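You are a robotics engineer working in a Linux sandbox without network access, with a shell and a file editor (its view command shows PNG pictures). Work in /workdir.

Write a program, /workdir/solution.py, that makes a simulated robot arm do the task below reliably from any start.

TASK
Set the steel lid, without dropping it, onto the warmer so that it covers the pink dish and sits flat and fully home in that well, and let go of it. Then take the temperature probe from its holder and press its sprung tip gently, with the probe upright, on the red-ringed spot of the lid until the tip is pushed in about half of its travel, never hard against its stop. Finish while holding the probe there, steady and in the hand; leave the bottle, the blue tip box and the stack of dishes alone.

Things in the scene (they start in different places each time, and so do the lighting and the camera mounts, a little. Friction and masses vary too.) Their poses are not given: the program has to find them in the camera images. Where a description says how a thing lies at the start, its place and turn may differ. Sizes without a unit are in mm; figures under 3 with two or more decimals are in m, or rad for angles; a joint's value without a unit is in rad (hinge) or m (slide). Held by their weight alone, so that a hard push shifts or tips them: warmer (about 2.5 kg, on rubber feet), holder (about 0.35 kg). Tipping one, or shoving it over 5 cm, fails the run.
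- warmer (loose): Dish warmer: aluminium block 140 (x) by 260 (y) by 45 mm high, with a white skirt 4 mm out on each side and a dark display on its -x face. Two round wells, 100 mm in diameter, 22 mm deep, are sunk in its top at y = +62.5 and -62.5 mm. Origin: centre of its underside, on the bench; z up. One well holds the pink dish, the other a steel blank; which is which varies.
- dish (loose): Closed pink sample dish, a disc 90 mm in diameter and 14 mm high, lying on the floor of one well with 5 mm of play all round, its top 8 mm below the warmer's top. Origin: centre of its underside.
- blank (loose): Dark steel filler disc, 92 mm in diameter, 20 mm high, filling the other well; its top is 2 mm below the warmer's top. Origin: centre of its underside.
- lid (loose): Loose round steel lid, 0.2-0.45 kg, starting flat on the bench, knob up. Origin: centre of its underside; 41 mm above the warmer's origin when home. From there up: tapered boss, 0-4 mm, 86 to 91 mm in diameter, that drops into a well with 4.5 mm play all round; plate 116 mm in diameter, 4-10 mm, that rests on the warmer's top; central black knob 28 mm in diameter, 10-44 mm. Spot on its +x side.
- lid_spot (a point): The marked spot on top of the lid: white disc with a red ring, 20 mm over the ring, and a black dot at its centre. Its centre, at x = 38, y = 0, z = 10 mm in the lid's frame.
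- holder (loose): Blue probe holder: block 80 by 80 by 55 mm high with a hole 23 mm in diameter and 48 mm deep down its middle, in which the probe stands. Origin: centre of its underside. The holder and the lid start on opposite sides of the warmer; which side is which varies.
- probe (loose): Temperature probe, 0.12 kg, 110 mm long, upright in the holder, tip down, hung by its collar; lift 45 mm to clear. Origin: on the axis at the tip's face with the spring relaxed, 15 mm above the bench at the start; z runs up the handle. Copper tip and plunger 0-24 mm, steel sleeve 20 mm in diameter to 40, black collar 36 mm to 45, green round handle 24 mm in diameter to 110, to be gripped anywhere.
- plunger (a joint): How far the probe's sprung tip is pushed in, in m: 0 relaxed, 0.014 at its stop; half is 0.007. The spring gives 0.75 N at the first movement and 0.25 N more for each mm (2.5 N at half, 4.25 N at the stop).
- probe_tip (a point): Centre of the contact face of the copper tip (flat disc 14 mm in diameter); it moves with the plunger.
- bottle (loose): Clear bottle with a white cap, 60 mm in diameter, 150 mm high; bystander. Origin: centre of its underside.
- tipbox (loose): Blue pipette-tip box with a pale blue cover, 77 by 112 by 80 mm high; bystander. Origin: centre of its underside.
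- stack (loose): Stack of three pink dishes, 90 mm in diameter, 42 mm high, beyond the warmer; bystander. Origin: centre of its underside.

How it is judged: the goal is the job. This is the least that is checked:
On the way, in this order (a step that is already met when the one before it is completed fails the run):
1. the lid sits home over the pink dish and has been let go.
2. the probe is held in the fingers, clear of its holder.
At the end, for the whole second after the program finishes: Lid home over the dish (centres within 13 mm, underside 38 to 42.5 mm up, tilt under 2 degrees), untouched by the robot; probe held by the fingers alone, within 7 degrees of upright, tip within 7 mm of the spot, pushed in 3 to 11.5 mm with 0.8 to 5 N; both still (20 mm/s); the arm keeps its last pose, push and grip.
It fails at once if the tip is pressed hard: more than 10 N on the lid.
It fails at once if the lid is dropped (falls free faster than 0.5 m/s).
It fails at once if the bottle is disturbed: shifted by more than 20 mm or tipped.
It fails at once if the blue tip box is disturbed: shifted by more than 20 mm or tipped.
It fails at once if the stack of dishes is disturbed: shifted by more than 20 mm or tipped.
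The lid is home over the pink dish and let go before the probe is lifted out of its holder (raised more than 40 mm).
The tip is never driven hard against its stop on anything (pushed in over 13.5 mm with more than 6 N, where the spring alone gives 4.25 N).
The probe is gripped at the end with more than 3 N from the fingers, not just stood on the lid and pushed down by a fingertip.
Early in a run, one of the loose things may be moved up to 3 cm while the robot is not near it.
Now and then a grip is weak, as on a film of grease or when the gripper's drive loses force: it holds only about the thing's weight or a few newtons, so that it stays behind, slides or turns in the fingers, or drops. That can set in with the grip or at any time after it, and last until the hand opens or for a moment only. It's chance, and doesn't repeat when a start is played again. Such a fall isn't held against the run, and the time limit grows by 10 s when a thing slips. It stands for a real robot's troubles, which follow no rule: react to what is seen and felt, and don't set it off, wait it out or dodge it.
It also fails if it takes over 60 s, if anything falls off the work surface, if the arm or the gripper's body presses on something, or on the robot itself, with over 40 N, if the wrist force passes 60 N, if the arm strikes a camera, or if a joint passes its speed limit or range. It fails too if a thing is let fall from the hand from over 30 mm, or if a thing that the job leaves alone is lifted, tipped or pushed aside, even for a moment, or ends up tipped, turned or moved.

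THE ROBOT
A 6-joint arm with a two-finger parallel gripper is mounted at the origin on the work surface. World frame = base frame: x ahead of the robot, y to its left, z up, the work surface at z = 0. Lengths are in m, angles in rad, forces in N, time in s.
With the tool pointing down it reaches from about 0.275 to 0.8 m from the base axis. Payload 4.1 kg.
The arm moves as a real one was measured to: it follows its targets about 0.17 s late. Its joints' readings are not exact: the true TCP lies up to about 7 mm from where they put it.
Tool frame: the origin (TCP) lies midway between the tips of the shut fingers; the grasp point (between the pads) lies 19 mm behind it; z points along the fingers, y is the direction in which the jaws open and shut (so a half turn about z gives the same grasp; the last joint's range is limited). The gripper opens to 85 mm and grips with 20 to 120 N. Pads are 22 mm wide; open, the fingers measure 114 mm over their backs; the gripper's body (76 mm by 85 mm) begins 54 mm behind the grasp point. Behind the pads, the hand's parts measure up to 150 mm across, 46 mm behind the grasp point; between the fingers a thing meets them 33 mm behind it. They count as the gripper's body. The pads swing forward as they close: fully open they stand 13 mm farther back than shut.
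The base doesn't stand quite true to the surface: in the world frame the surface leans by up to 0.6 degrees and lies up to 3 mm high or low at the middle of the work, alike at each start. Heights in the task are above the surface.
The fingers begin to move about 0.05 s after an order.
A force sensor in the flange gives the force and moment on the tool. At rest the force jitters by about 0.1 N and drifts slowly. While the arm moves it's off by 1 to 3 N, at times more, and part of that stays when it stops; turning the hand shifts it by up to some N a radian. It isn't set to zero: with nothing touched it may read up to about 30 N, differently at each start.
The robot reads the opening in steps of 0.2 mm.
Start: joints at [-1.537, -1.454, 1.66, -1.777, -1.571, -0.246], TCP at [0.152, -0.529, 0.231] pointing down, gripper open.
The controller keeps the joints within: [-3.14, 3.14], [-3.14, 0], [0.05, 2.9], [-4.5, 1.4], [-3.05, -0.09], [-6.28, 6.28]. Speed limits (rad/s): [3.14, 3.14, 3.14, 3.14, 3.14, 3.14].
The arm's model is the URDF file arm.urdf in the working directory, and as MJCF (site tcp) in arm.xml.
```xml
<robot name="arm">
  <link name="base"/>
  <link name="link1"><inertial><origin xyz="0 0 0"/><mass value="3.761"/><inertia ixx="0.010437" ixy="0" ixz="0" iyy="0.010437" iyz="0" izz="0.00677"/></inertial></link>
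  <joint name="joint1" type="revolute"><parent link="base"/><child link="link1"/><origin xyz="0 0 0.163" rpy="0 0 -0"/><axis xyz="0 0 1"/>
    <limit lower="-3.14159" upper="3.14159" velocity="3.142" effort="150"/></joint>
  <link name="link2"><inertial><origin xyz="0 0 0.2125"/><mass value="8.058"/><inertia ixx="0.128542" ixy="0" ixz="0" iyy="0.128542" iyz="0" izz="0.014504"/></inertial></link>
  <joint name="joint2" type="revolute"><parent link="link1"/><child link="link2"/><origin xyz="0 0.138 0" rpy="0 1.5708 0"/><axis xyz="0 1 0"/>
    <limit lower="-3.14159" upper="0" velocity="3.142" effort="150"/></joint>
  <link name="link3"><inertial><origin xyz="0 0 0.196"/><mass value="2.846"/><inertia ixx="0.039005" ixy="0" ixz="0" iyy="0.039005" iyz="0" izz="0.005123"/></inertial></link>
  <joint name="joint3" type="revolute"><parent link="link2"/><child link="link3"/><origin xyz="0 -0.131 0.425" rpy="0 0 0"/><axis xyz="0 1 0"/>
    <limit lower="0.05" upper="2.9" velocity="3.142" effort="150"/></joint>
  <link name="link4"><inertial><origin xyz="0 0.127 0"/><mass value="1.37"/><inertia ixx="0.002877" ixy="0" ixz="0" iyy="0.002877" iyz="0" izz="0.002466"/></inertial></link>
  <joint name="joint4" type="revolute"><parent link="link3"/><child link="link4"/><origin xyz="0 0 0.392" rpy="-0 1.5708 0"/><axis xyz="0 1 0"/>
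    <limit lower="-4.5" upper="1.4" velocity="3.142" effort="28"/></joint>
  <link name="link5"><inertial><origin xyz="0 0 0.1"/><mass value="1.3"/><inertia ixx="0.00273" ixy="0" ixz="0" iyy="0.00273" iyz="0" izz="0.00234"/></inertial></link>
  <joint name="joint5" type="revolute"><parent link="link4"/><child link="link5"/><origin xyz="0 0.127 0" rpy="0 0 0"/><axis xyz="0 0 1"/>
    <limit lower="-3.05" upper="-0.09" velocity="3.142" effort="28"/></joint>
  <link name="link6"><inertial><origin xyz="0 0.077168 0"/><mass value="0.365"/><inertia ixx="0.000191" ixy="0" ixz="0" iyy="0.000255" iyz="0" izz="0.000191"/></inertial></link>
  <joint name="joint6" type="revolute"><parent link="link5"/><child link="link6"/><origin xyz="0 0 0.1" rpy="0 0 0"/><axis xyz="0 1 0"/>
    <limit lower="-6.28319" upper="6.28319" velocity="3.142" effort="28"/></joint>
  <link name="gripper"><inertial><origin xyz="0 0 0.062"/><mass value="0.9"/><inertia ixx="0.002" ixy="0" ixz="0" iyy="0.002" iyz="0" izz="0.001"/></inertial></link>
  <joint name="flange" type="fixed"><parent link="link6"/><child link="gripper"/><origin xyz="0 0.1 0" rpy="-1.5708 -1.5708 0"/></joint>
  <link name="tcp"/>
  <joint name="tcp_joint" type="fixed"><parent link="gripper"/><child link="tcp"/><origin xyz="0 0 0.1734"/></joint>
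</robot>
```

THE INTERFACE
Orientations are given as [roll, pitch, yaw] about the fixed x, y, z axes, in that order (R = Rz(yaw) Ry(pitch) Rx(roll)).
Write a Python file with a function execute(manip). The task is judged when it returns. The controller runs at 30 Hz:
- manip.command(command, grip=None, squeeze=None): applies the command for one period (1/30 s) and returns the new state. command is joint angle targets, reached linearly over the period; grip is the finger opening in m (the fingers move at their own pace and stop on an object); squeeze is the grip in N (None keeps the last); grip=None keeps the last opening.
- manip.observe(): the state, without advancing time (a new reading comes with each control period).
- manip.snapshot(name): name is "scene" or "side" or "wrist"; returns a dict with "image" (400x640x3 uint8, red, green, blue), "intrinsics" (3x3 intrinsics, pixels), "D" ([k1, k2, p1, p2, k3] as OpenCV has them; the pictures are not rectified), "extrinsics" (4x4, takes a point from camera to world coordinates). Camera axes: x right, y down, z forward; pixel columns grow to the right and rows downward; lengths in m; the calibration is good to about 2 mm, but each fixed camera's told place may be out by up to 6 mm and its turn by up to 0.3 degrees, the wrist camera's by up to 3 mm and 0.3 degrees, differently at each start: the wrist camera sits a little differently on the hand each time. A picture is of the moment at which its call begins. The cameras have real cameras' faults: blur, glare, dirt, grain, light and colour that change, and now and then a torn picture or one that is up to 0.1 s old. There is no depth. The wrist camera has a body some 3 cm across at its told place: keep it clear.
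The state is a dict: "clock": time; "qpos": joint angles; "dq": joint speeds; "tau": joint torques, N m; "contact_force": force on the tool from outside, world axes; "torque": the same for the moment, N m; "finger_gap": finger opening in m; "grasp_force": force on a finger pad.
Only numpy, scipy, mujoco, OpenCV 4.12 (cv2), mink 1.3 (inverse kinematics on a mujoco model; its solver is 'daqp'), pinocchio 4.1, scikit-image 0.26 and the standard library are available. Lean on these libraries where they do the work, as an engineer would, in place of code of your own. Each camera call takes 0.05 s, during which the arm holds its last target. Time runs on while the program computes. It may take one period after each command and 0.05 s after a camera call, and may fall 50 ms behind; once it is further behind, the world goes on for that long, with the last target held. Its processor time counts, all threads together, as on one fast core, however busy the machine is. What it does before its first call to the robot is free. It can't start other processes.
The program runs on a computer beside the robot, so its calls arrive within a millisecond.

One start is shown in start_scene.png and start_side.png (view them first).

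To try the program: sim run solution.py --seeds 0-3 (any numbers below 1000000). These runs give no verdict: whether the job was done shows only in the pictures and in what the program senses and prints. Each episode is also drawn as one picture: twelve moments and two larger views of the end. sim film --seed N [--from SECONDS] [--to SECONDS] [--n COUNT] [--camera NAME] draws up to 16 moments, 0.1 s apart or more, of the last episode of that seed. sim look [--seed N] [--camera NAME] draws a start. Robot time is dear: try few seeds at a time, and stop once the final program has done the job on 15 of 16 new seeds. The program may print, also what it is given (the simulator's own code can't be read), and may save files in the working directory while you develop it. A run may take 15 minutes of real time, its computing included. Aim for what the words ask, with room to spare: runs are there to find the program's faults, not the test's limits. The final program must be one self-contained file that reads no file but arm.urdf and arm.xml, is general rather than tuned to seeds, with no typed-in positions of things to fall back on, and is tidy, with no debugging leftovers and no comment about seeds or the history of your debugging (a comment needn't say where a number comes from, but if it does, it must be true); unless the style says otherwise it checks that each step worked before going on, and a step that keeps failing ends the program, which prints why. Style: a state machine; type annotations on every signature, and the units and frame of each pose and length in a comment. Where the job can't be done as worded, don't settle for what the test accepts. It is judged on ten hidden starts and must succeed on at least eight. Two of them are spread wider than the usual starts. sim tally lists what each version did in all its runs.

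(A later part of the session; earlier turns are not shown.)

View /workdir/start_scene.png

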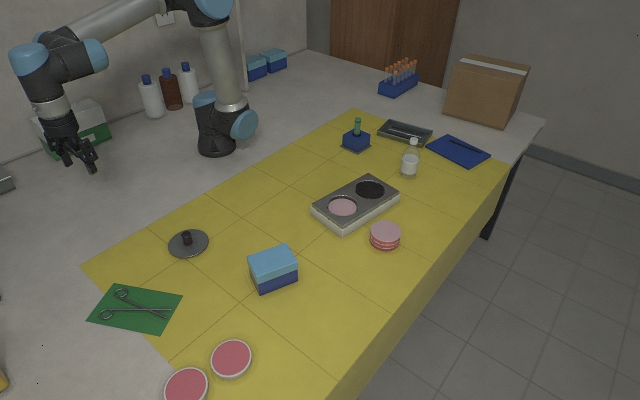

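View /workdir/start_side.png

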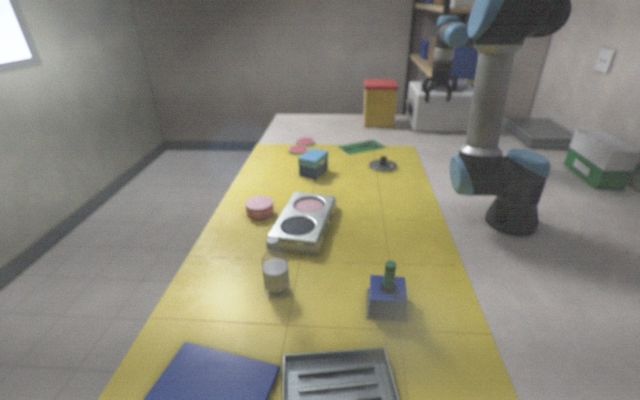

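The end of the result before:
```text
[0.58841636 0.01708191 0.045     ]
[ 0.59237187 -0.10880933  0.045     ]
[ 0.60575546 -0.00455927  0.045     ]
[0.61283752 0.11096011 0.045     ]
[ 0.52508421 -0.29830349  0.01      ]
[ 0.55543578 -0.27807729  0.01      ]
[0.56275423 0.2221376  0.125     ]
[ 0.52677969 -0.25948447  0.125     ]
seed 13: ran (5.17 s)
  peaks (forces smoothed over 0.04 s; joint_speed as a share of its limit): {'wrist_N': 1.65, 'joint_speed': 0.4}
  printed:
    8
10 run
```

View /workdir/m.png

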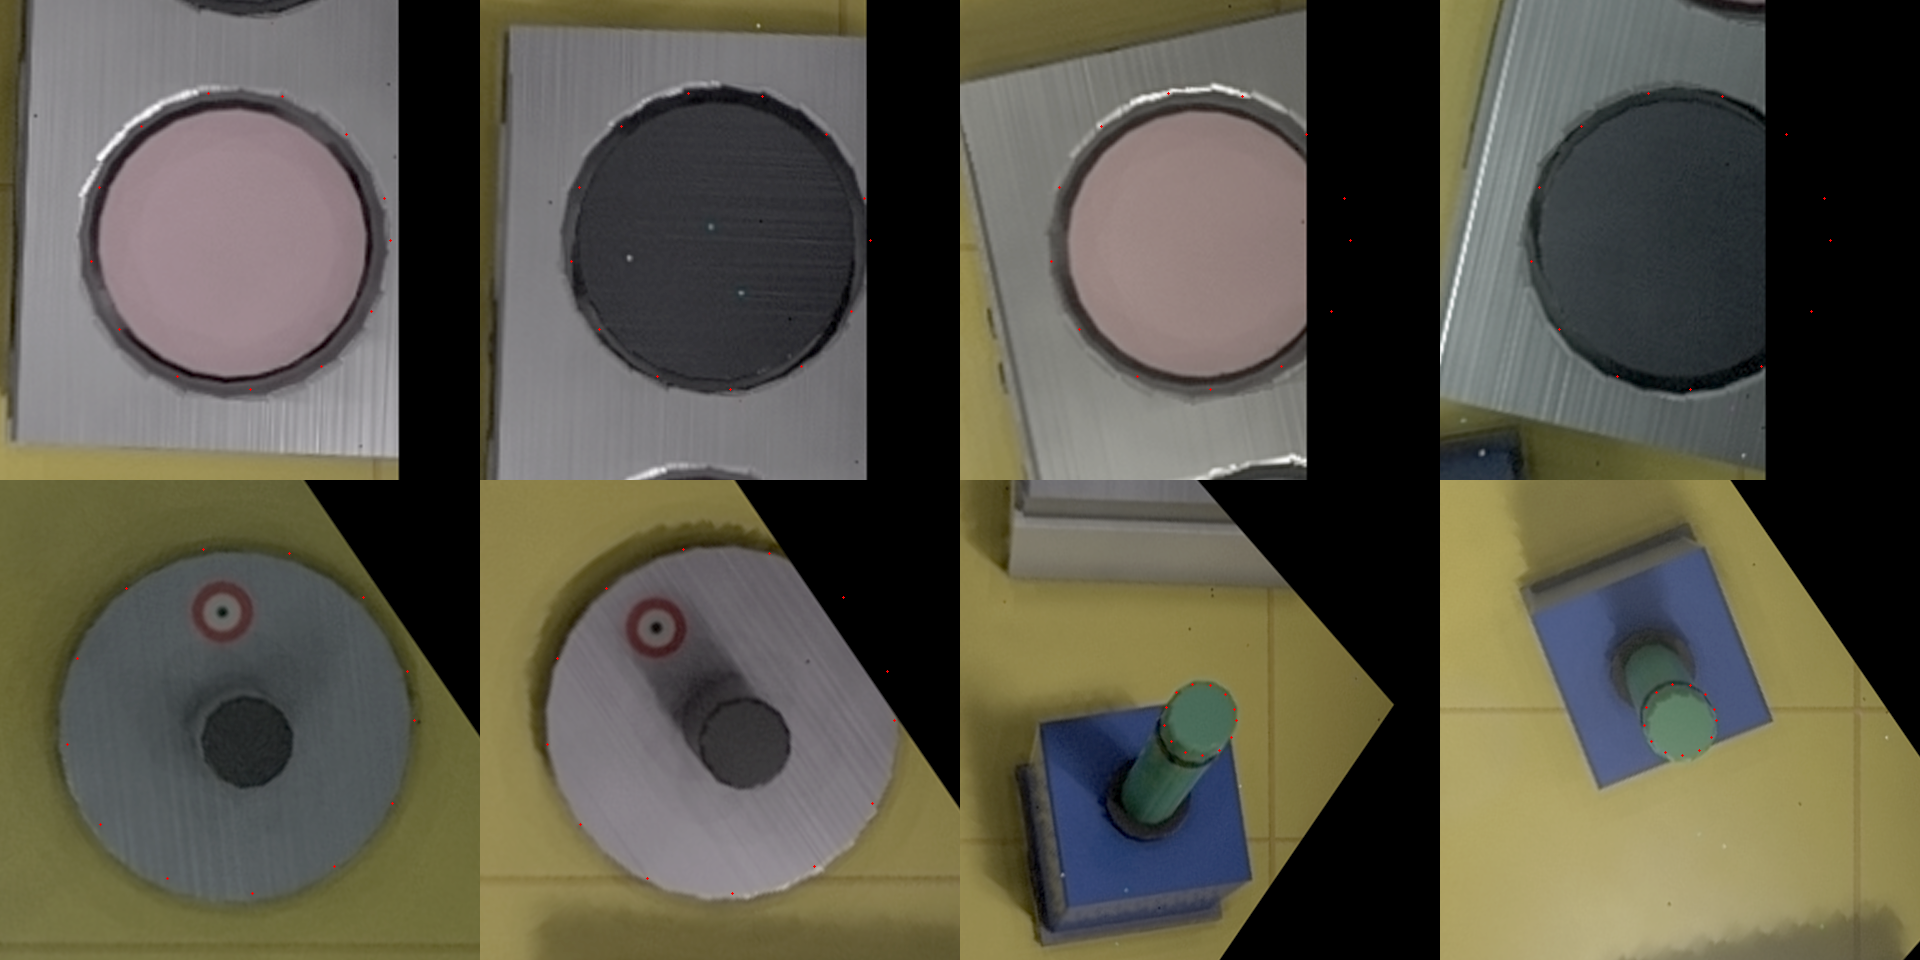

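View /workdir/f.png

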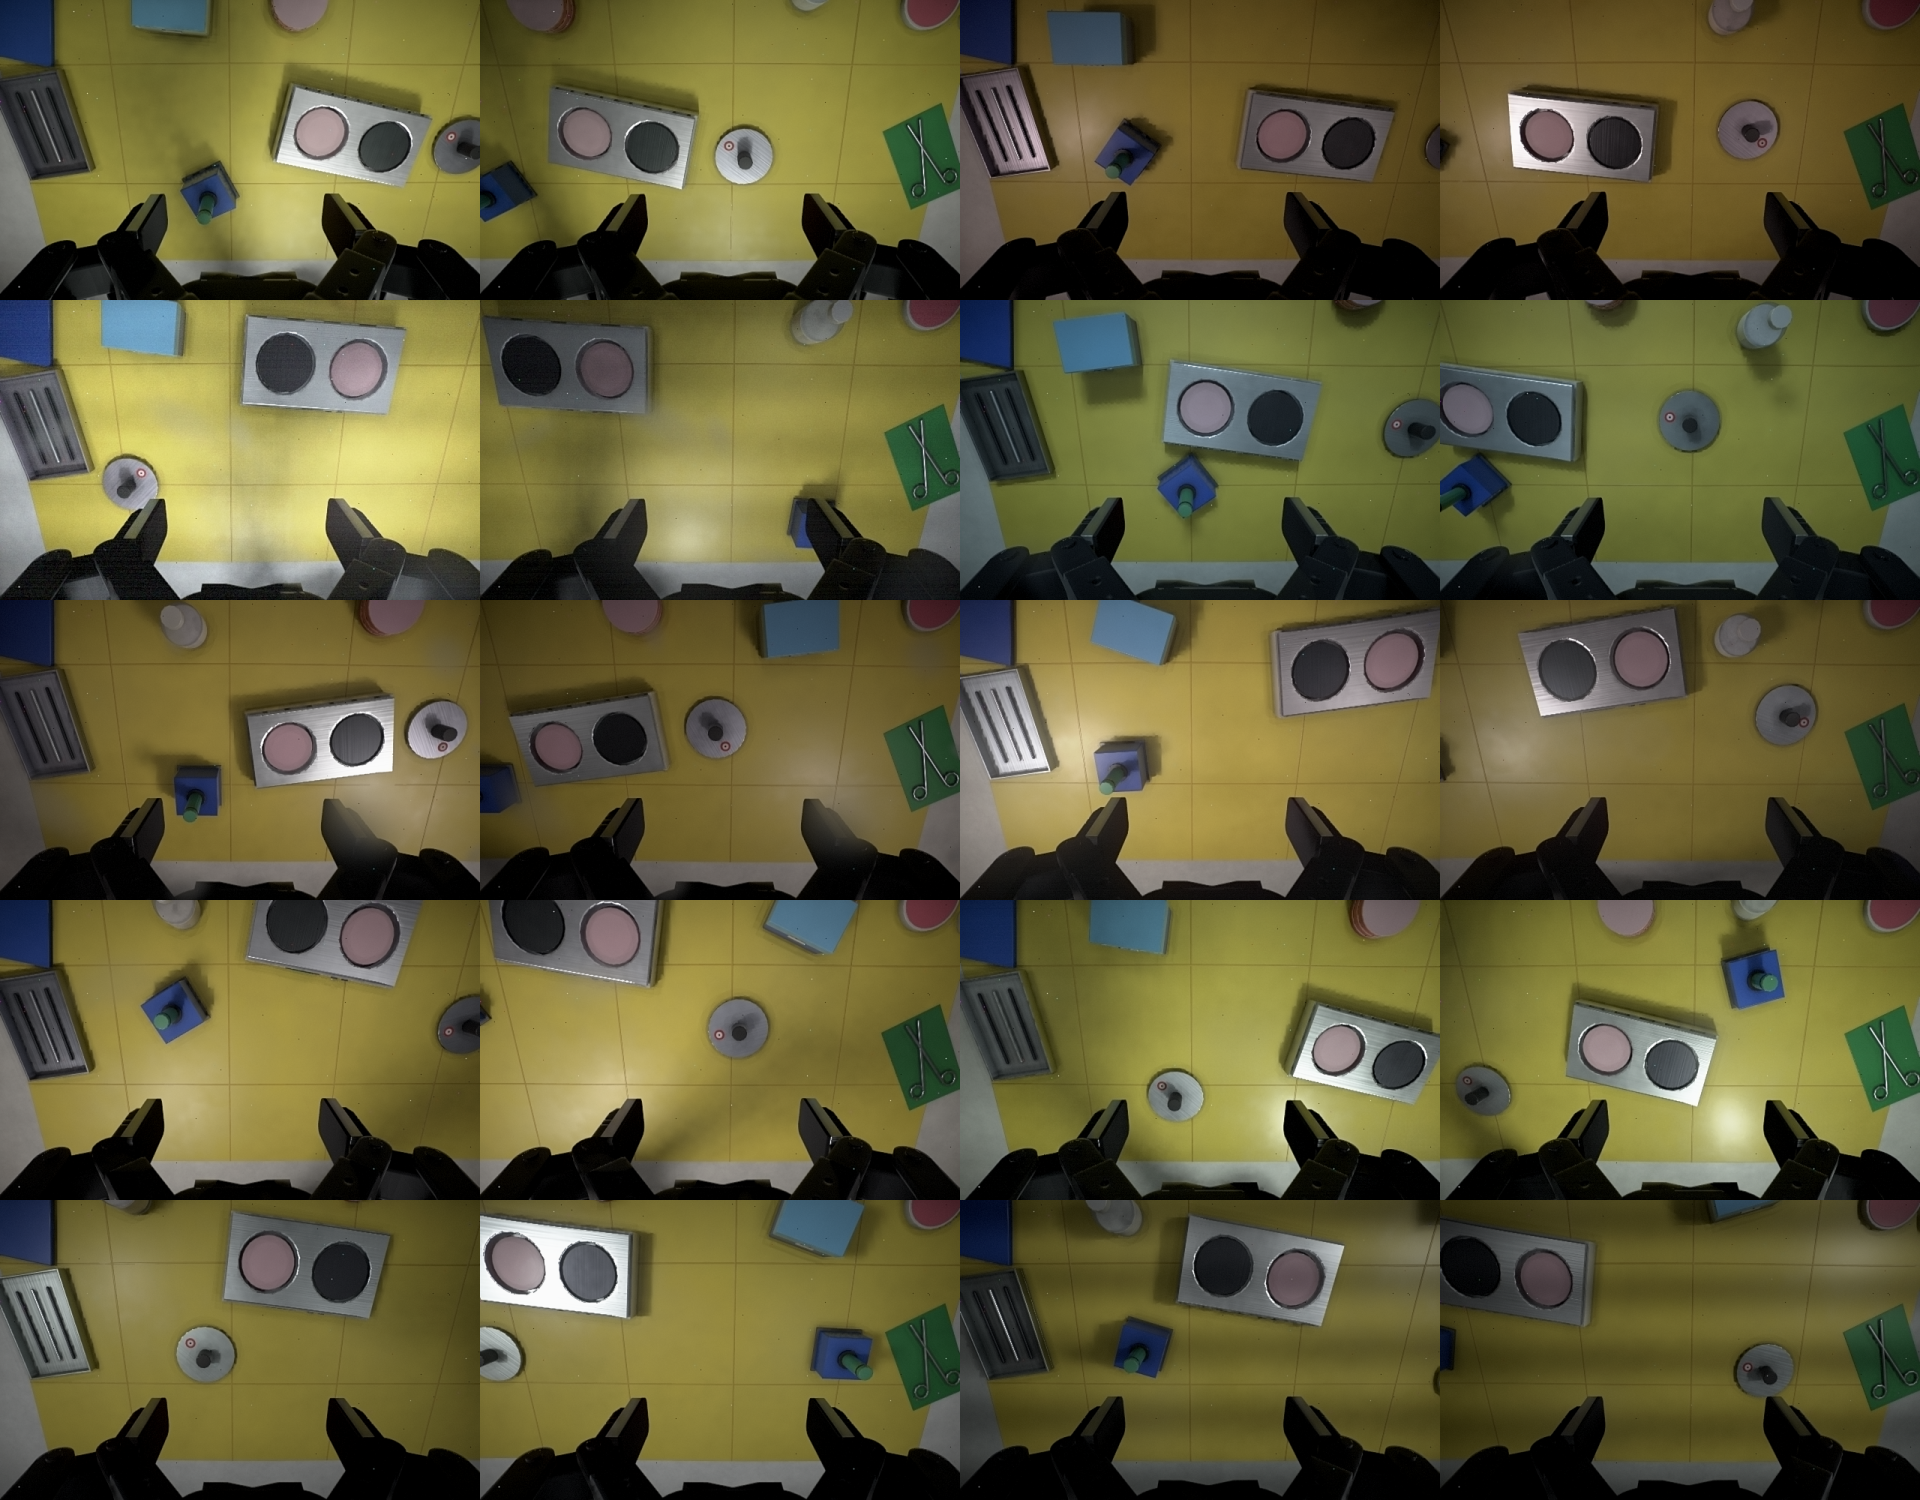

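```bash
cd /workdir; cat > p1.py <<'E'
"""Put the lid on the warmer over the pink dish, then press the probe on the lid's spot.

Lengths are in m, angles in rad, forces in N and times in s. A pose is a 4x4 matrix. "World" is the
robot's base frame; "tool" is the TCP frame (z along the fingers, y across the jaws).

Things are found roughly in a survey, then measured with the wrist camera just before they are
touched. What the hand holds is measured with the same camera, so that the error in the camera's
mount cancels between the held thing and its destination.
"""
from __future__ import annotations

from collections import Counter
from dataclasses import dataclass
from enum import Enum, auto
from typing import Any, Callable, Sequence

import cv2
import mink
import mujoco
import numpy as np
from scipy.optimize import least_squares
from scipy.spatial.transform import Rotation

Array = np.ndarray

# Sizes of the things: m, each in the thing's own frame.
WARMER_HALF = (0.070, 0.130)
WARMER_TOP = 0.045
WELL_Y = 0.0625
WELL_RIM_RADIUS = 0.051       # middle of the well's chamfered edge
LID_RADIUS, LID_TOP = 0.058, 0.010
KNOB_RADIUS, KNOB_TOP = 0.014, 0.044
LID_HOME_Z = 0.041            # lid's origin above the warmer's origin
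SPOT_OFFSET, SPOT_RADIUS = 0.038, 0.010
HOLDER_TOP = 0.055
HANDLE_RADIUS, PROBE_LENGTH = 0.012, 0.110
COLLAR_RADIUS, COLLAR_TOP = 0.018, 0.045
PROBE_REST_Z = 0.015          # probe's origin above the bench while in the holder
BOTTLE_TOP = 0.150

FINGER_ROW = 255              # px, wrist picture: the fingers stand below this row


# --------------------------------------------------------------------------------------------------
# Geometry
# --------------------------------------------------------------------------------------------------

def make_pose(position: Sequence[float], rotation: Array | None = None) -> Array:
    """Pose from a position (m) and a rotation matrix, in the frame these are given in."""
    pose = np.eye(4)
    pose[:3, 3] = position
    if rotation is not None:
        pose[:3, :3] = rotation
    return pose


def turn(axis: str, angle: float) -> Array:
    """Rotation matrix of `angle` (rad) about one coordinate axis."""
    return Rotation.from_euler(axis, angle).as_matrix()


def hand_down(position: Sequence[float], yaw: float) -> Array:
    """World pose of a tool that points down at `position` (m, world), its x axis at `yaw` (rad)."""
    return make_pose(position, turn("z", yaw) @ turn("x", np.pi))


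def shifted(pose: Array, offset: Sequence[float]) -> Array:
    """`pose` moved by `offset` (m, in the frame that the pose is given in)."""
    return make_pose(pose[:3, 3] + offset, pose[:3, :3])


def apply(pose: Array, points: Array | Sequence[float]) -> Array:
    """Points (m) taken from the frame that `pose` describes to the frame it is given in."""
    return np.asarray(points) @ pose[:3, :3].T + pose[:3, 3]


def yaw_of(pose: Array) -> float:
    """Heading (rad) of the pose's x axis."""
    return float(np.arctan2(pose[1, 0], pose[0, 0]))


def tilt_of(pose: Array) -> float:
    """Angle (rad) between the pose's z axis and the vertical."""
    return float(np.arccos(np.clip(pose[2, 2], -1.0, 1.0)))


@dataclass
class Outline:
    """Points on a thing's edges (m, the thing's frame) and the edges' outward unit normals."""
    points: Array
    normals: Array

    def __add__(self, other: Outline) -> Outline:
        return Outline(np.vstack([self.points, other.points]), np.vstack([self.normals, other.normals]))


def circle(radius: float, z: float, count: int, y: float = 0.0) -> Outline:
    """Level circle about (0, y, z); m, the thing's frame."""
    angle = np.linspace(0.0, 2 * np.pi, count, endpoint=False)
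    normals = np.c_[np.cos(angle), np.sin(angle), np.zeros(count)]
    return Outline(radius * normals + (0.0, y, z), normals)


def rectangle(half: Sequence[float], z: float, spacing: float) -> Outline:
    """Level rectangle with half sides `half` about (0, 0, z); m, the thing's frame."""
    points, normals = [], []
    for axis in (0, 1):
        across, along = np.eye(3)[axis], np.eye(3)[1 - axis]
        for side in (-1.0, 1.0):
            for run in np.arange(spacing / 2 - half[1 - axis], half[1 - axis], spacing):
                points.append(side * half[axis] * across + run * along + (0.0, 0.0, z))
                normals.append(side * across)
    return Outline(np.array(points), np.array(normals))


# The warmer's frame is chosen so that the dish lies in the well at +y.
DISH_WELL = circle(WELL_RIM_RADIUS, WARMER_TOP, 72, WELL_Y)
WARMER_BESIDE_DISH = circle(WELL_RIM_RADIUS, WARMER_TOP, 72, -WELL_Y) + rectangle(WARMER_HALF, WARMER_TOP, 0.007)
WARMER = DISH_WELL + WARMER_BESIDE_DISH
LID_RIM = circle(LID_RADIUS, LID_TOP, 120)
KNOB = circle(KNOB_RADIUS, KNOB_TOP, 40)
SPOT_RING = circle(SPOT_RADIUS, 0.0, 40)
PROBE_CAP = circle(HANDLE_RADIUS, PROBE_LENGTH, 48)
PROBE_COLLAR = circle(COLLAR_RADIUS, COLLAR_TOP, 48)


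# --------------------------------------------------------------------------------------------------
# Pictures
# --------------------------------------------------------------------------------------------------

class Grid:
    """Level raster in the world: columns run along x, rows along y; centre, half sizes, cell in m."""

    def __init__(self, centre: Sequence[float], half_x: float, half_y: float, cell: float) -> None:
        self.cell = cell
        self.size = (2 * round(half_x / cell) + 1, 2 * round(half_y / cell) + 1)  # columns, rows
        self.corner = np.array(centre[:2]) - cell * (np.array(self.size) // 2)

    def points(self) -> Array:
        """World x, y (m) of every cell."""
        return self.corner + self.cell * np.dstack(np.meshgrid(*map(np.arange, self.size)))

    def read(self, raster: Array, points: Array) -> Array:
        """Values of `raster` at `points` (m, world)."""
        index = np.rint((points[..., :2] - self.corner) / self.cell).astype(int)
        index = np.clip(index, 0, np.array(self.size) - 1)
        return raster[index[..., 1], index[..., 0]]

    def peak(self, raster: Array) -> tuple[Array, float]:
        """World x, y (m) of the raster's largest value, and that value."""
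        _, value, _, index = cv2.minMaxLoc(raster)
        return self.corner + self.cell * np.array(index), value

    def ring_mean(self, raster: Array, inner: float, outer: float) -> Array:
        """Mean of `raster` over a ring (radii in m) about every cell."""
        radius = np.linalg.norm(Grid((0, 0), outer, outer, self.cell).points(), axis=2)
        kernel = ((radius >= inner) & (radius <= outer)).astype(np.float32)
        return cv2.filter2D(raster, -1, kernel / kernel.sum(), borderType=cv2.BORDER_CONSTANT)


class View:
    """An undistorted picture with its calibration."""

    def __init__(self, shots: Sequence[dict[str, Any]], on_wrist: bool) -> None:
        last = shots[-1]
        raw = last["image"]
        if len(shots) == 3:  # the median of three removes a torn picture and some grain
            a, b, c = (shot["image"] for shot in shots)
            raw = np.maximum(np.minimum(a, b), np.minimum(np.maximum(a, b), c))
        matrix, distortion = np.array(last["intrinsics"]), np.array(last["D"])
        maps = cv2.initUndistortRectifyMap(matrix, distortion, None, matrix, raw.shape[1::-1], cv2.CV_32FC1)
        self.rgb = cv2.remap(raw, *maps, cv2.INTER_LINEAR, borderMode=cv2.BORDER_REPLICATE).astype(np.float32)
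        self.tone = cv2.sqrt(self.rgb / 255.0)            # evens out contrast in dark parts
        self.usable = np.zeros(raw.shape[:2], np.float32)
        self.usable[3:FINGER_ROW if on_wrist else -3, 3:-3] = 1.0
        self.weight = 1.0 if on_wrist else 0.1            # the fixed cameras are far and less exact
        self.focal = matrix[0, 0]                         # px
        camera = np.array(last["extrinsics"])             # camera pose in the world
        self.eye = camera[:3, 3]                          # m, world
        self.projection = matrix @ np.linalg.inv(camera)[:3]

    def project(self, points: Array) -> Array:
        """Pixels of `points` (m, world)."""
        image = points @ self.projection[:, :3].T + self.projection[:, 3]
        return image[..., :2] / image[..., 2:]

    def sample(self, image: Array, points: Array) -> Array:
        """Values of `image` at a two-dimensional array of `points` (m, world)."""
        return cv2.remap(image, self.project(points).astype(np.float32), None, cv2.INTER_LINEAR)

    def rectify(self, image: Array, grid: Grid, z: float) -> Array:
        """`image` laid on the grid at height `z` (m, world)."""
        to_world = np.array([[grid.cell, 0, grid.corner[0]], [0, grid.cell, grid.corner[1]], [0, 0, z], [0, 0, 1]])
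        blur = 0.4 * grid.cell * self.focal / abs(self.eye[2] - z)
        smooth = cv2.GaussianBlur(image, (0, 0), blur) if blur > 0.5 else image
        return cv2.warpPerspective(smooth, self.projection @ to_world, grid.size,
                                   flags=cv2.INTER_LINEAR | cv2.WARP_INVERSE_MAP)

    def hide(self, points: Array) -> None:
        """Leave out the part of the picture that the hull of `points` (m, world) covers."""
        hull = cv2.convexHull(np.rint(self.project(points)).astype(np.int32))
        cv2.fillConvexPoly(self.usable, hull, 0.0)

    def colours(self) -> tuple[Array, Array]:
        """log(red/green) and log(blue/green), each less that of the yellow mat, which removes tints."""
        red, green, blue = cv2.split(cv2.log(cv2.blur(self.rgb, (3, 3)) + 6.0))
        red, blue = red - green, blue - green
        few_red, few_blue = red[::6, ::6], blue[::6, ::6]
        mat = (few_blue < np.percentile(few_blue, 10) + 0.25)
        return red - float(np.median(few_red[mat])), blue - float(np.median(few_blue[mat]))


def ramp(values: Array, low: float, high: float) -> Array:
    """0 at `low`, 1 at `high`, linear between and constant beyond."""
    return np.clip((values - low) / (high - low), 0.0, 1.0)


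def blend(views: Sequence[View], rasters: Sequence[Array], grid: Grid, z: float) -> Array:
    """Mean of one raster per view, over the views that see each cell at height `z` (m, world)."""
    total, weights = 0.0, 1e-6
    for view, raster in zip(views, rasters):
        weight = view.weight * (view.rectify(view.usable, grid, z) > 0.99).astype(np.float32)
        weight = weight.reshape(weight.shape + (1,) * (raster.ndim - 2))
        total, weights = total + weight * raster, weights + weight
    return total / weights


def mosaic(views: Sequence[View], images: Sequence[Array], grid: Grid, z: float) -> Array:
    """One image per view, laid on the grid at height `z` (m, world) and blended."""
    return blend(views, [view.rectify(image, grid, z) for view, image in zip(views, images)], grid, z)


def edge_field(views: Sequence[View], grid: Grid, z: float) -> Array:
    """(cos, sin) of twice the edge normal's angle in each cell at height `z` (m, world); 0 if no edge."""
    fields, add_channels = [], np.ones((1, 3))
    for view in views:
        flat = cv2.GaussianBlur(view.rectify(view.tone, grid, z), (0, 0), 0.7)
        gx, gy = cv2.Sobel(flat, -1, 1, 0, scale=0.125), cv2.Sobel(flat, -1, 0, 1, scale=0.125)
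        xx, yy, xy = (cv2.transform(product, add_channels) for product in (gx * gx, gy * gy, gx * gy))
        strength = xx + yy + 0.015 ** 2
        fields.append(cv2.merge([(xx - yy) / strength, 2 * xy / strength]))
    return blend(views, fields, grid, z)


def match(field: Array, grid: Grid, outline: Outline, rotation: Array | None = None) -> Array:
    """How well (-1 to 1) the outline, seen from above, follows the edges when centred on each cell."""
    rotation = np.eye(3) if rotation is None else rotation
    cells = np.rint((outline.points @ rotation.T)[:, :2] / grid.cell).astype(int)
    normals = outline.normals @ rotation.T
    angle = 2 * np.arctan2(normals[:, 1], normals[:, 0])
    hx, hy = np.abs(cells).max(axis=0)
    template = np.zeros((2 * hy + 1, 2 * hx + 1, 2), np.float32)
    np.add.at(template, (cells[:, 1] + hy, cells[:, 0] + hx), np.c_[np.cos(angle), np.sin(angle)] / len(angle))
    padded = cv2.copyMakeBorder(field, hy, hy, hx, hx, cv2.BORDER_CONSTANT)
    return cv2.matchTemplate(padded, template, cv2.TM_CCORR)


def find_edges(view: View, outline: Outline, pose: Array, reach: float) -> tuple[Array, Array, Array, int]:
    """Search `reach` (m) to either side of an outline at `pose` (world) for the picture's edges.

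    Returns the outline points that found one (m, the thing's frame), the edges' pixels, the edges'
    unit normals in the picture, and the number of outline points in view.
    """
    points, normals = apply(pose, outline.points), outline.normals @ pose[:3, :3].T
    offsets = np.linspace(-reach, reach, 33)
    lines = points[:, None] + offsets[None, :, None] * normals[:, None]
    in_view = view.sample(view.usable, lines).min(axis=1) > 0.99
    half_pixel = 0.5 * np.linalg.norm(points - view.eye, axis=1).mean() / view.focal  # m
    step = 1.5 * half_pixel * normals[:, None]
    contrast = np.linalg.norm(view.sample(view.tone, lines + step) - view.sample(view.tone, lines - step), axis=2)
    best = np.argmax(contrast * np.exp(-0.5 * (offsets / reach) ** 2), axis=1)
    found = in_view & (contrast[np.arange(len(best)), best] > 0.025) & (best > 0) & (best < len(offsets) - 1)
    edges = (points + offsets[best, None] * normals)[found]
    pixels = view.project(edges)
    along = view.project(edges + 1e-3 * np.cross(pose[:3, 2], normals[found])) - pixels
    across = np.c_[along[:, 1], -along[:, 0]] / np.linalg.norm(along, axis=1, keepdims=True)
    return outline.points[found], pixels, across, int(in_view.sum())


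def fit(views: Sequence[View], outline: Outline, pose: Array, free: str,
        reaches: Sequence[float] = (0.005, 0.003, 0.002)) -> tuple[Array, float]:
    """Refine a thing's world `pose` so that its outline lies on the edges in the views.

    `free` names what may change: world shifts x, y, z and turns X, Y, Z. `reaches` (m) are the search
    widths of the rounds. Returns the pose and the share of the outline in view that lies on an edge.
    """
    axes = ["xyzXYZ".index(name) for name in free]
    support = 0.0
    for reach in reaches:
        edges = [find_edges(view, outline, pose, reach) for view in views]
        if sum(len(found[0]) for found in edges) < 10:
            return pose, 0.0

        def moved(change: Array) -> Array:
            full = np.zeros(6)
            full[axes] = change
            return make_pose(pose[:3, 3] + 1e-3 * full[:3], Rotation.from_rotvec(0.02 * full[3:]).as_matrix() @ pose[:3, :3])

        def misses(change: Array) -> Array:
            trial = moved(change)
            return np.concatenate([np.sum((view.project(apply(trial, points)) - pixels) * across, axis=1)
                                   for view, (points, pixels, across, _) in zip(views, edges)])

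        result = least_squares(misses, np.zeros(len(axes)), loss="soft_l1", f_scale=0.7, xtol=1e-2, ftol=1e-3, max_nfev=12)
        pose = moved(result.x)
        support = float(np.sum(np.abs(result.fun) < 2.0) / sum(found[3] for found in edges))
    return pose, support


# --------------------------------------------------------------------------------------------------
# Finding the things
# --------------------------------------------------------------------------------------------------

def search_warmer(views: Sequence[View], grid: Grid, outline: Outline, base_z: float, yaws: Array) -> Array:
    """Best world pose of the warmer on the grid, standing at `base_z` (m, world), among `yaws` (rad)."""
    field = edge_field(views, grid, base_z + WARMER_TOP)
    peaks = [grid.peak(match(field, grid, outline, turn("z", yaw))) for yaw in yaws]
    best = int(np.argmax([score for _, score in peaks]))
    return make_pose([*peaks[best][0], base_z], turn("z", yaws[best]))


def dish_side(views: Sequence[View], warmer: Array) -> float:
    """How much pinker the well at the warmer's +y is than the other (log ratio); `warmer`: world pose."""
    grid = Grid(warmer[:3, 3], 0.12, 0.12, 0.004)
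    redness = mosaic(views, [view.colours()[0] for view in views], grid, warmer[2, 3] + WARMER_TOP)
    wells = apply(warmer, [(0.0, WELL_Y, 0.0), (0.0, -WELL_Y, 0.0)])
    plus, minus = grid.read(grid.ring_mean(redness, 0.0, 0.028), wells)
    return float(plus - minus)


def lid_evidence(views: Sequence[View], grid: Grid, base_z: float) -> Array:
    """Evidence in each cell for a level lid whose underside is at `base_z` (m, world)."""
    rim = match(edge_field(views, grid, base_z + LID_TOP), grid, LID_RIM)
    knob = match(edge_field(views, grid, base_z + KNOB_TOP), grid, KNOB)
    return rim + 0.5 * cv2.dilate(knob, np.ones((3, 3), np.uint8))


def greenness(view: View) -> Array:
    """1 where the picture has the green of the probe's handle."""
    red, blue = view.colours()
    return ramp(red, -0.2, -0.4) * ramp(blue, 1.15, 0.95)


def probe_evidence(views: Sequence[View], grid: Grid) -> Array:
    """Evidence in each cell for the probe in its holder: a green cap above a blue block."""
    green = mosaic(views, [greenness(view) for view in views], grid, PROBE_REST_Z + PROBE_LENGTH)
    blue = mosaic(views, [ramp(view.colours()[1], 0.9, 1.2) for view in views], grid, HOLDER_TOP)
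    return grid.ring_mean(green, 0.0, HANDLE_RADIUS) * grid.ring_mean(blue, 0.022, 0.038)


def find_spot(view: View, lid: Array) -> Array | None:
    """Centre (m, world) of the red ring on the lid at world pose `lid`, or None."""
    z = lid[2, 3] + LID_TOP
    grid = Grid(lid[:3, 3], 0.06, 0.06, 0.001)
    redness = view.rectify(view.colours()[0], grid, z) * view.rectify(view.usable, grid, z)
    ring = grid.ring_mean(redness, 0.0065, 0.0095)
    ring -= np.maximum(grid.ring_mean(redness, 0.012, 0.015), grid.ring_mean(redness, 0.002, 0.005))
    ring[np.abs(np.linalg.norm(grid.points() - lid[:2, 3], axis=2) - SPOT_OFFSET) > 0.008] = 0.0
    centre, score = grid.peak(ring)
    if score < 0.1:
        return None
    spot, support = fit([view], SPOT_RING, make_pose([*centre, z]), "xy", (0.002,))
    return spot[:3, 3] if support > 0.5 else np.array([*centre, z])


def tall_things(views: Sequence[View], grid: Grid, z: float) -> Array:
    """True in the cells where no view sees the mat through the point at height `z` (m, world)."""
    free = np.zeros(grid.size[::-1], bool)
    for view in views:
        red, blue = view.colours()
        mat = ((np.abs(red) < 0.15) & (blue < 0.35)).astype(np.float32) * view.usable
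        free |= view.rectify(cv2.erode(mat, np.ones((5, 5), np.uint8)), grid, z) > 0.9
    return cv2.morphologyEx((~free).astype(np.uint8), cv2.MORPH_OPEN, np.ones((5, 5), np.uint8)) > 0


def footprint(grid: Grid, warmer: Array, margin: float) -> Array:
    """True in the cells within `margin` (m) of the warmer at world pose `warmer`."""
    local = (grid.points() - warmer[:2, 3]) @ warmer[:2, :2]
    return np.all(np.abs(local) < np.array(WARMER_HALF) + margin, axis=2)
E
cat > t1.py <<'E'
from p1 import *
import pickle,time,glob
np.set_printoptions(precision=4,suppress=True)
cv2.setNumThreads(1)
O=[]
for f in sorted(glob.glob('d/[ab]*.pk')):
    P,L=pickle.load(open(f,'rb'));t=time.time()
    V=[View([p],p['name']=='wrist') for p in P]
    g=Grid((.55,0),.33,.6,.004)
    W=search_warmer(V,g,WARMER,0,np.radians(np.arange(-90,90,4)));t1=time.time()
    ds=dish_side(V,W)
    e=lid_evidence(V,g,0);e[footprint(g,W,.02)]=0;l,ls=g.peak(e);e[np.linalg.norm(g.points()-l,axis=2)<.05]=0
    pe=probe_evidence(V,g);p,ps=g.peak(pe);pe[np.linalg.norm(g.points()-p,axis=2)<.05]=0
    T=tall_things(V,g,.07)
    print(f,W[:2,3],round(yaw_of(W),2),round(ds,2),'lid',l,round(ls,2),round(e.max(),2),'probe',p,round(ps,2),round(pe.max(),2),round(t1-t,2),round(time.time()-t,2))
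    im=mosaic(V,[v.rgb for v in V],g,.07).astype(np.uint8)[...,::-1].copy();im[T,2]=255
    for q in list(apply(W,WARMER.points)[:,:2])+[l,p]: cv2.circle(im,tuple(((q-g.corner)/g.cell).astype(int).tolist()),0 if q is not l and q is not p else 3,(255,255,255),-1)
    O.append(im)
    for v in V[2:]:
        w,s=fit([v],WARMER,W,'xyzZ',(.008,.005,.003,.002));print('    W',w[:3,3],round(yaw_of(w),3),round(s,2),end='')
    print()
    for v in V[2:]:
        w,s=fit([v],LID_RIM,make_pose([*l,0]),'xyz')
        if s>0:print('    L',w[:3,3],round(s,2),find_spot(v,w))
O.append(O[0]*0)
cv2.imwrite('m.png',cv2.resize(np.vstack([np.hstack(O[:7]),np.hstack(O[7:14])]),None,fx=1.6,fy=1.6))
E
python3 t1.py
```

View /workdir/m.png

```text
d/a0.pk [0.622 0.048] 0.24 -0.29 lid [ 0.526 -0.296] 1.15 0.67 probe [0.518 0.248] 0.7 0.08 1.59 1.98
    W [0.622 0.048 0.   ] 0.244 0.0    W [0.6268 0.0484 0.005 ] 0.226 0.99    W [ 0.6253  0.0456 -0.0014] 0.208 0.99
    L [ 0.5229 -0.2963  0.0016] 1.0 [ 0.519  -0.3345  0.0116]
    L [ 0.5274 -0.2973  0.0015] 0.4 None
d/a1.pk [ 0.586 -0.044] 0.03 0.18 lid [ 0.554 -0.28 ] 0.98 0.66 probe [0.562 0.224] 0.68 0.07 1.44 1.74
    W [ 0.59   -0.0428  0.0005] 0.035 1.0    W [ 0.5886 -0.0447  0.0041] 0.038 0.99    W [ 0.5839 -0.005   0.0401] 0.032 0.91
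    L [ 0.5554 -0.2781  0.0041] 1.0 [ 0.5333 -0.3093  0.0141]
    L [ 0.5542 -0.2712  0.0128] 0.99 None
d/a2.pk [0.618 0.064] -0.17 -0.15 lid [0.57  0.352] 0.92 0.71 probe [ 0.526 -0.26 ] 0.68 0.06 1.61 2.06
    W [ 0.6244  0.0816 -0.0258] -0.218 1.0    W [0.6204 0.0575 0.0044] -0.21 0.98    W [0.6157 0.0625 0.0013] -0.212 0.8
    L [0.5739 0.3563 0.0209] 0.96 [0.5413 0.3685 0.0309]
d/b0.pk [ 0.506 -0.008] -0.24 0.21 lid [ 0.466 -0.248] 0.96 0.69 probe [0.39  0.264] 0.14 0.03 1.38 1.65
    W [ 0.5046 -0.0097 -0.0027] -0.21 0.98    W [ 0.5049 -0.0084 -0.0041] -0.209 1.0
    L [ 0.4607 -0.2459 -0.0062] 1.0 None
    L [ 0.4601 -0.2606 -0.0122] 0.75 None
d/b1.pk [ 0.506 -0.012] -0.1 0.15 lid [ 0.518 -0.328] 1.22 0.81 probe [0.482 0.336] 0.52 0.16 1.5 1.77
    W [ 0.5073 -0.0136 -0.0033] -0.114 1.0    W [ 0.5056 -0.0143 -0.0043] -0.109 0.99
    L [ 0.5152 -0.3315 -0.0058] 1.0 [ 0.4904 -0.3617  0.0042]
d/b2.pk [0.634 0.064] -0.03 -0.15 lid [0.374 0.432] 0.81 0.56 probe [0.81  0.436] 0.02 0.02 1.49 1.75
    W [0.635  0.0622 0.0021] -0.066 0.94    W [0.635  0.0625 0.0018] -0.064 0.99
    L [0.3939 0.4064 0.0564] 0.76 None
d/b3.pk [0.558 0.132] -0.1 0.22 lid [ 0.53  -0.216] 1.11 0.62 probe [0.41  0.228] 0.18 0.1 1.5 1.76
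    W [ 0.5544  0.1306 -0.0037] -0.139 0.99    W [0.5556 0.1299 0.    ] -0.137 1.0
    L [ 0.535  -0.217   0.0162] 0.99 None
    L [ 0.521  -0.2356 -0.0236] 0.75 None
d/b4.pk [0.498 0.048] 0.1 0.2 lid [ 0.518 -0.192] 1.19 0.64 probe [ 0.694 -0.316] 0.1 0.07 1.71 2.03
    W [ 0.4993  0.0488 -0.0016] 0.136 1.0    W [0.4982 0.0489 0.0001] 0.134 1.0
    L [ 0.5184 -0.1901 -0.0038] 1.0 [ 0.4843 -0.2083  0.0062]
    L [ 0.5171 -0.1907 -0.0028] 1.0 None
d/b5.pk [ 0.638 -0.068] 0.17 -0.18 lid [ 0.542 -0.4  ] 1.05 0.91 probe [0.45  0.352] 0.05 0.01 1.66 1.99
    W [ 0.6383 -0.0674  0.0017] 0.141 0.99    W [ 0.6384 -0.0675 -0.0009] 0.135 1.0
    L [ 0.5453 -0.4028 -0.003 ] 1.0 None
d/b6.pk [0.694 0.048] -0.17 -0.21 lid [ 0.522 -0.236] 1.17 0.92 probe [0.558 0.32 ] 0.57 0.02 1.65 1.97
    W [0.6975 0.0453 0.002 ] -0.185 0.99    W [ 0.6974  0.0473 -0.0007] -0.175 1.0
    L [ 0.518  -0.2334 -0.0058] 1.0 [ 0.5071 -0.1964  0.0042]
    L [ 0.521  -0.245  -0.0103] 0.9 None
d/b7.pk [ 0.47 -0.12] -0.24 0.18 lid [ 0.618 -0.332] 0.87 0.79 probe [ 0.614 -0.324] 0.64 0.01 1.72 2.08
    W [ 0.4721 -0.1208 -0.0002] -0.246 0.99    W [ 0.4712 -0.1195 -0.0021] -0.24 1.0
    L [ 0.6167 -0.3366 -0.0191] 0.72 None
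d/b8.pk [0.634 0.092] -0.1 0.16 lid [0.466 0.272] 1.12 0.76 probe [ 0.478 -0.424] 0.64 0.16 1.79 2.11
    W [ 0.6347  0.0931 -0.0034] -0.125 1.0    W [0.6342 0.0913 0.0002] -0.124 1.0
    L [ 0.4658  0.2742 -0.0077] 1.0 None
    L [ 0.4655  0.2717 -0.0051] 1.0 None
d/b9.pk [0.626 0.1  ] -0.17 -0.23 lid [ 0.434 -0.372] 1.11 0.8 probe [0.49  0.308] 0.59 0.01 1.52 1.77
    W [ 0.6259  0.1018 -0.0018] -0.168 0.99    W [0.6249 0.1002 0.0012] -0.163 1.0
    L [ 0.4324 -0.3708  0.0013] 1.0 None
```

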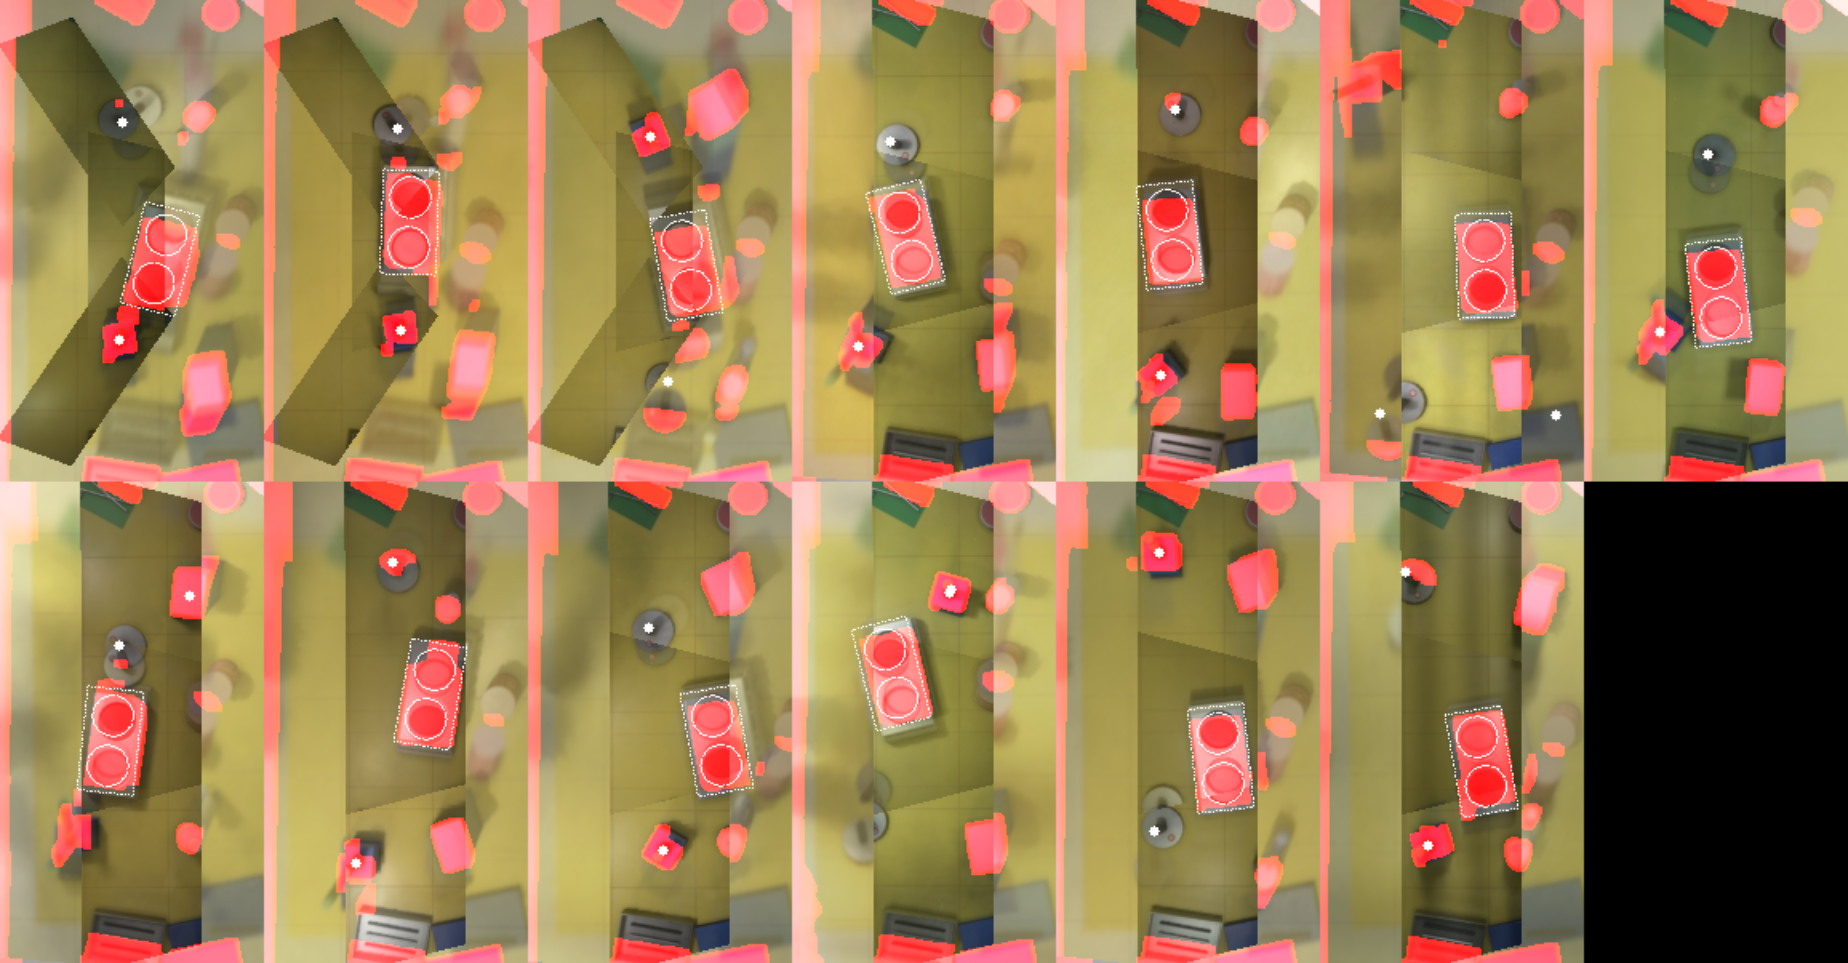

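```bash
cd /workdir; cat > t2.py <<'E'
from p1 import *
import pickle,time,glob
np.set_printoptions(precision=2,suppress=True)
S={'a0':((.523,-.296),(.518,.248)),'a1':((.554,-.28),(.562,.224)),'b0':((.463,-.248),(.39,.264)),'b1':((.516,-.33),(.482,.336)),'b3':((.53,-.216),(.41,.228)),'b5':((.542,-.4),(.45,.352)),'b6':((.52,-.236),(.558,.32)),'b7':((.39,.26),(.614,-.324)),'b8':((.466,.272),(.478,-.424)),'b9':((.434,-.372),(.49,.308))}
for k,(l,p) in S.items():
    P,L=pickle.load(open(f'd/{k}.pk','rb'));V=[View([p_],p_['name']=='wrist') for p_ in P]
    g=Grid((.55,0),.33,.6,.004)
    rim=match(edge_field(V,g,.01),g,LID_RIM);kn=cv2.dilate(match(edge_field(V,g,.044),g,KNOB),np.ones((3,3)))
    e=rim+.5*kn;W=search_warmer(V,g,WARMER,0,np.radians(np.arange(-20,20,4)));e[footprint(g,W,.02)]=0;e[np.linalg.norm(g.points()-l,axis=2)<.05]=0
    q,_=g.peak(e);print(k,'true',g.read(rim,np.array(l)).round(2),g.read(kn,np.array(l)).round(2),'false',q,g.read(rim,q).round(2),g.read(kn,q).round(2))
    for v,pp in zip(V,P):
        c=np.dstack(v.colours());o=[]
        for pt in [(*p,.125),(p[0]+.028,p[1],.055),(l[0]+.035,l[1],.01)]:
            u=v.project(np.array(pt)).astype(int)
            o.append(c[u[1],u[0]] if 0<u[0]<640 and 0<u[1]<330 else None)
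        print('    ',pp['name'],*o)
E
python3 t2.py
```

```text
a0 true 0.72 0.84 false [0.52 0.24] 0.51 0.33
     scene [-0.19  0.15] [-0.23  0.87] [-0.08  0.47]
     side [-0.3   0.33] [-0.38  1.2 ] [-0.07  0.57]
     wrist None None [-0.12  0.77]
     wrist None [-0.56  1.38] [-0.16  0.76]
     wrist [-0.63  0.56] [-0.68  1.55] None
a1 true 0.67 0.6 false [0.56 0.22] 0.52 0.28
     scene [-0.14  0.19] [-0.04  1.08] [-0.    0.45]
     side [-0.35  0.48] [-0.29  1.14] [-0.    0.13]
     wrist None None [-0.05  0.82]
     wrist None [-0.36  1.33] [-0.06  0.82]
     wrist [-0.6   0.52] [-0.47  1.43] None
b0 true 0.73 0.43 false [0.39 0.27] 0.51 0.36
     scene [-0.39  0.31] [-0.28  1.06] [-0.06  0.63]
     side [-0.3   0.33] [-0.19  1.1 ] [-0.02  0.58]
     wrist None None [-0.07  0.79]
     wrist [-0.49  0.46] [-0.51  1.31] [-0.06  0.77]
b1 true 0.88 0.64 false [0.48 0.33] 0.53 0.54
     scene [-0.15  0.22] [-0.25  0.96] [-0.05  0.58]
     side [-0.02  0.09] [-0.1  0.7] [0.06 0.39]
     wrist None None [-0.06  0.84]
     wrist [-0.42  0.61] [-0.27  1.29] None
b3 true 0.82 0.59 false [0.4  0.23] 0.49 0.27
     scene [-0.4   0.33] [-0.28  1.04] [-0.09  0.54]
     side [-0.28  0.29] [-0.26  1.1 ] [-0.01  0.55]
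     wrist None [-0.64  1.45] [-0.11  0.73]
     wrist [-0.55  0.5 ] [-0.36  1.26] [-0.12  0.74]
b5 true 0.81 0.48 false [0.45 0.36] 0.64 0.55
     scene [-0.33  0.32] [-0.19  0.82] [-0.07  0.44]
     side [-0.03  0.07] [-0.25  1.1 ] [-0.02  0.3 ]
     wrist None None [-0.12  0.71]
     wrist [-0.34  0.51] [-0.17  0.95] None
b6 true 0.81 0.66 false [0.56 0.32] 0.59 0.66
     scene [-0.3   0.27] [-0.21  0.9 ] [-0.06  0.49]
     side [-0.16  0.21] [-0.27  1.08] [-0.04  0.47]
     wrist None None [-0.1   0.76]
     wrist [-0.46  0.52] [-0.36  1.26] [-0.1   0.79]
b7 true 0.33 0.26 false [ 0.62 -0.33] 0.6 0.54
     scene [-0.44  0.38] [-0.36  1.09] [0.   0.02]
     side [-0.12  0.4 ] [-0.19  1.01] [-0.03  0.51]
     wrist [-0.55  0.5 ] [-0.54  1.39] [-0.03  0.52]
     wrist None None [-0.09  0.71]
b8 true 0.86 0.53 false [ 0.47 -0.44] 0.61 0.3
     scene [-0.43  0.34] [-0.36  1.03] [-0.08  0.54]
     side [-0.15  0.6 ] [-0.37  0.95] [-0.07  0.61]
     wrist [-0.5   0.45] [-0.4   1.27] None
     wrist None None [-0.13  0.74]
b9 true 0.84 0.53 false [0.48 0.31] 0.61 0.37
     scene [-0.09  0.1 ] [-0.31  1.09] [-0.1   0.59]
     side [-0.14  0.36] [-0.11  0.67] [-0.07  0.52]
     wrist None None [-0.13  0.79]
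     wrist [-0.59  0.51] [-0.52  1.43] None
```

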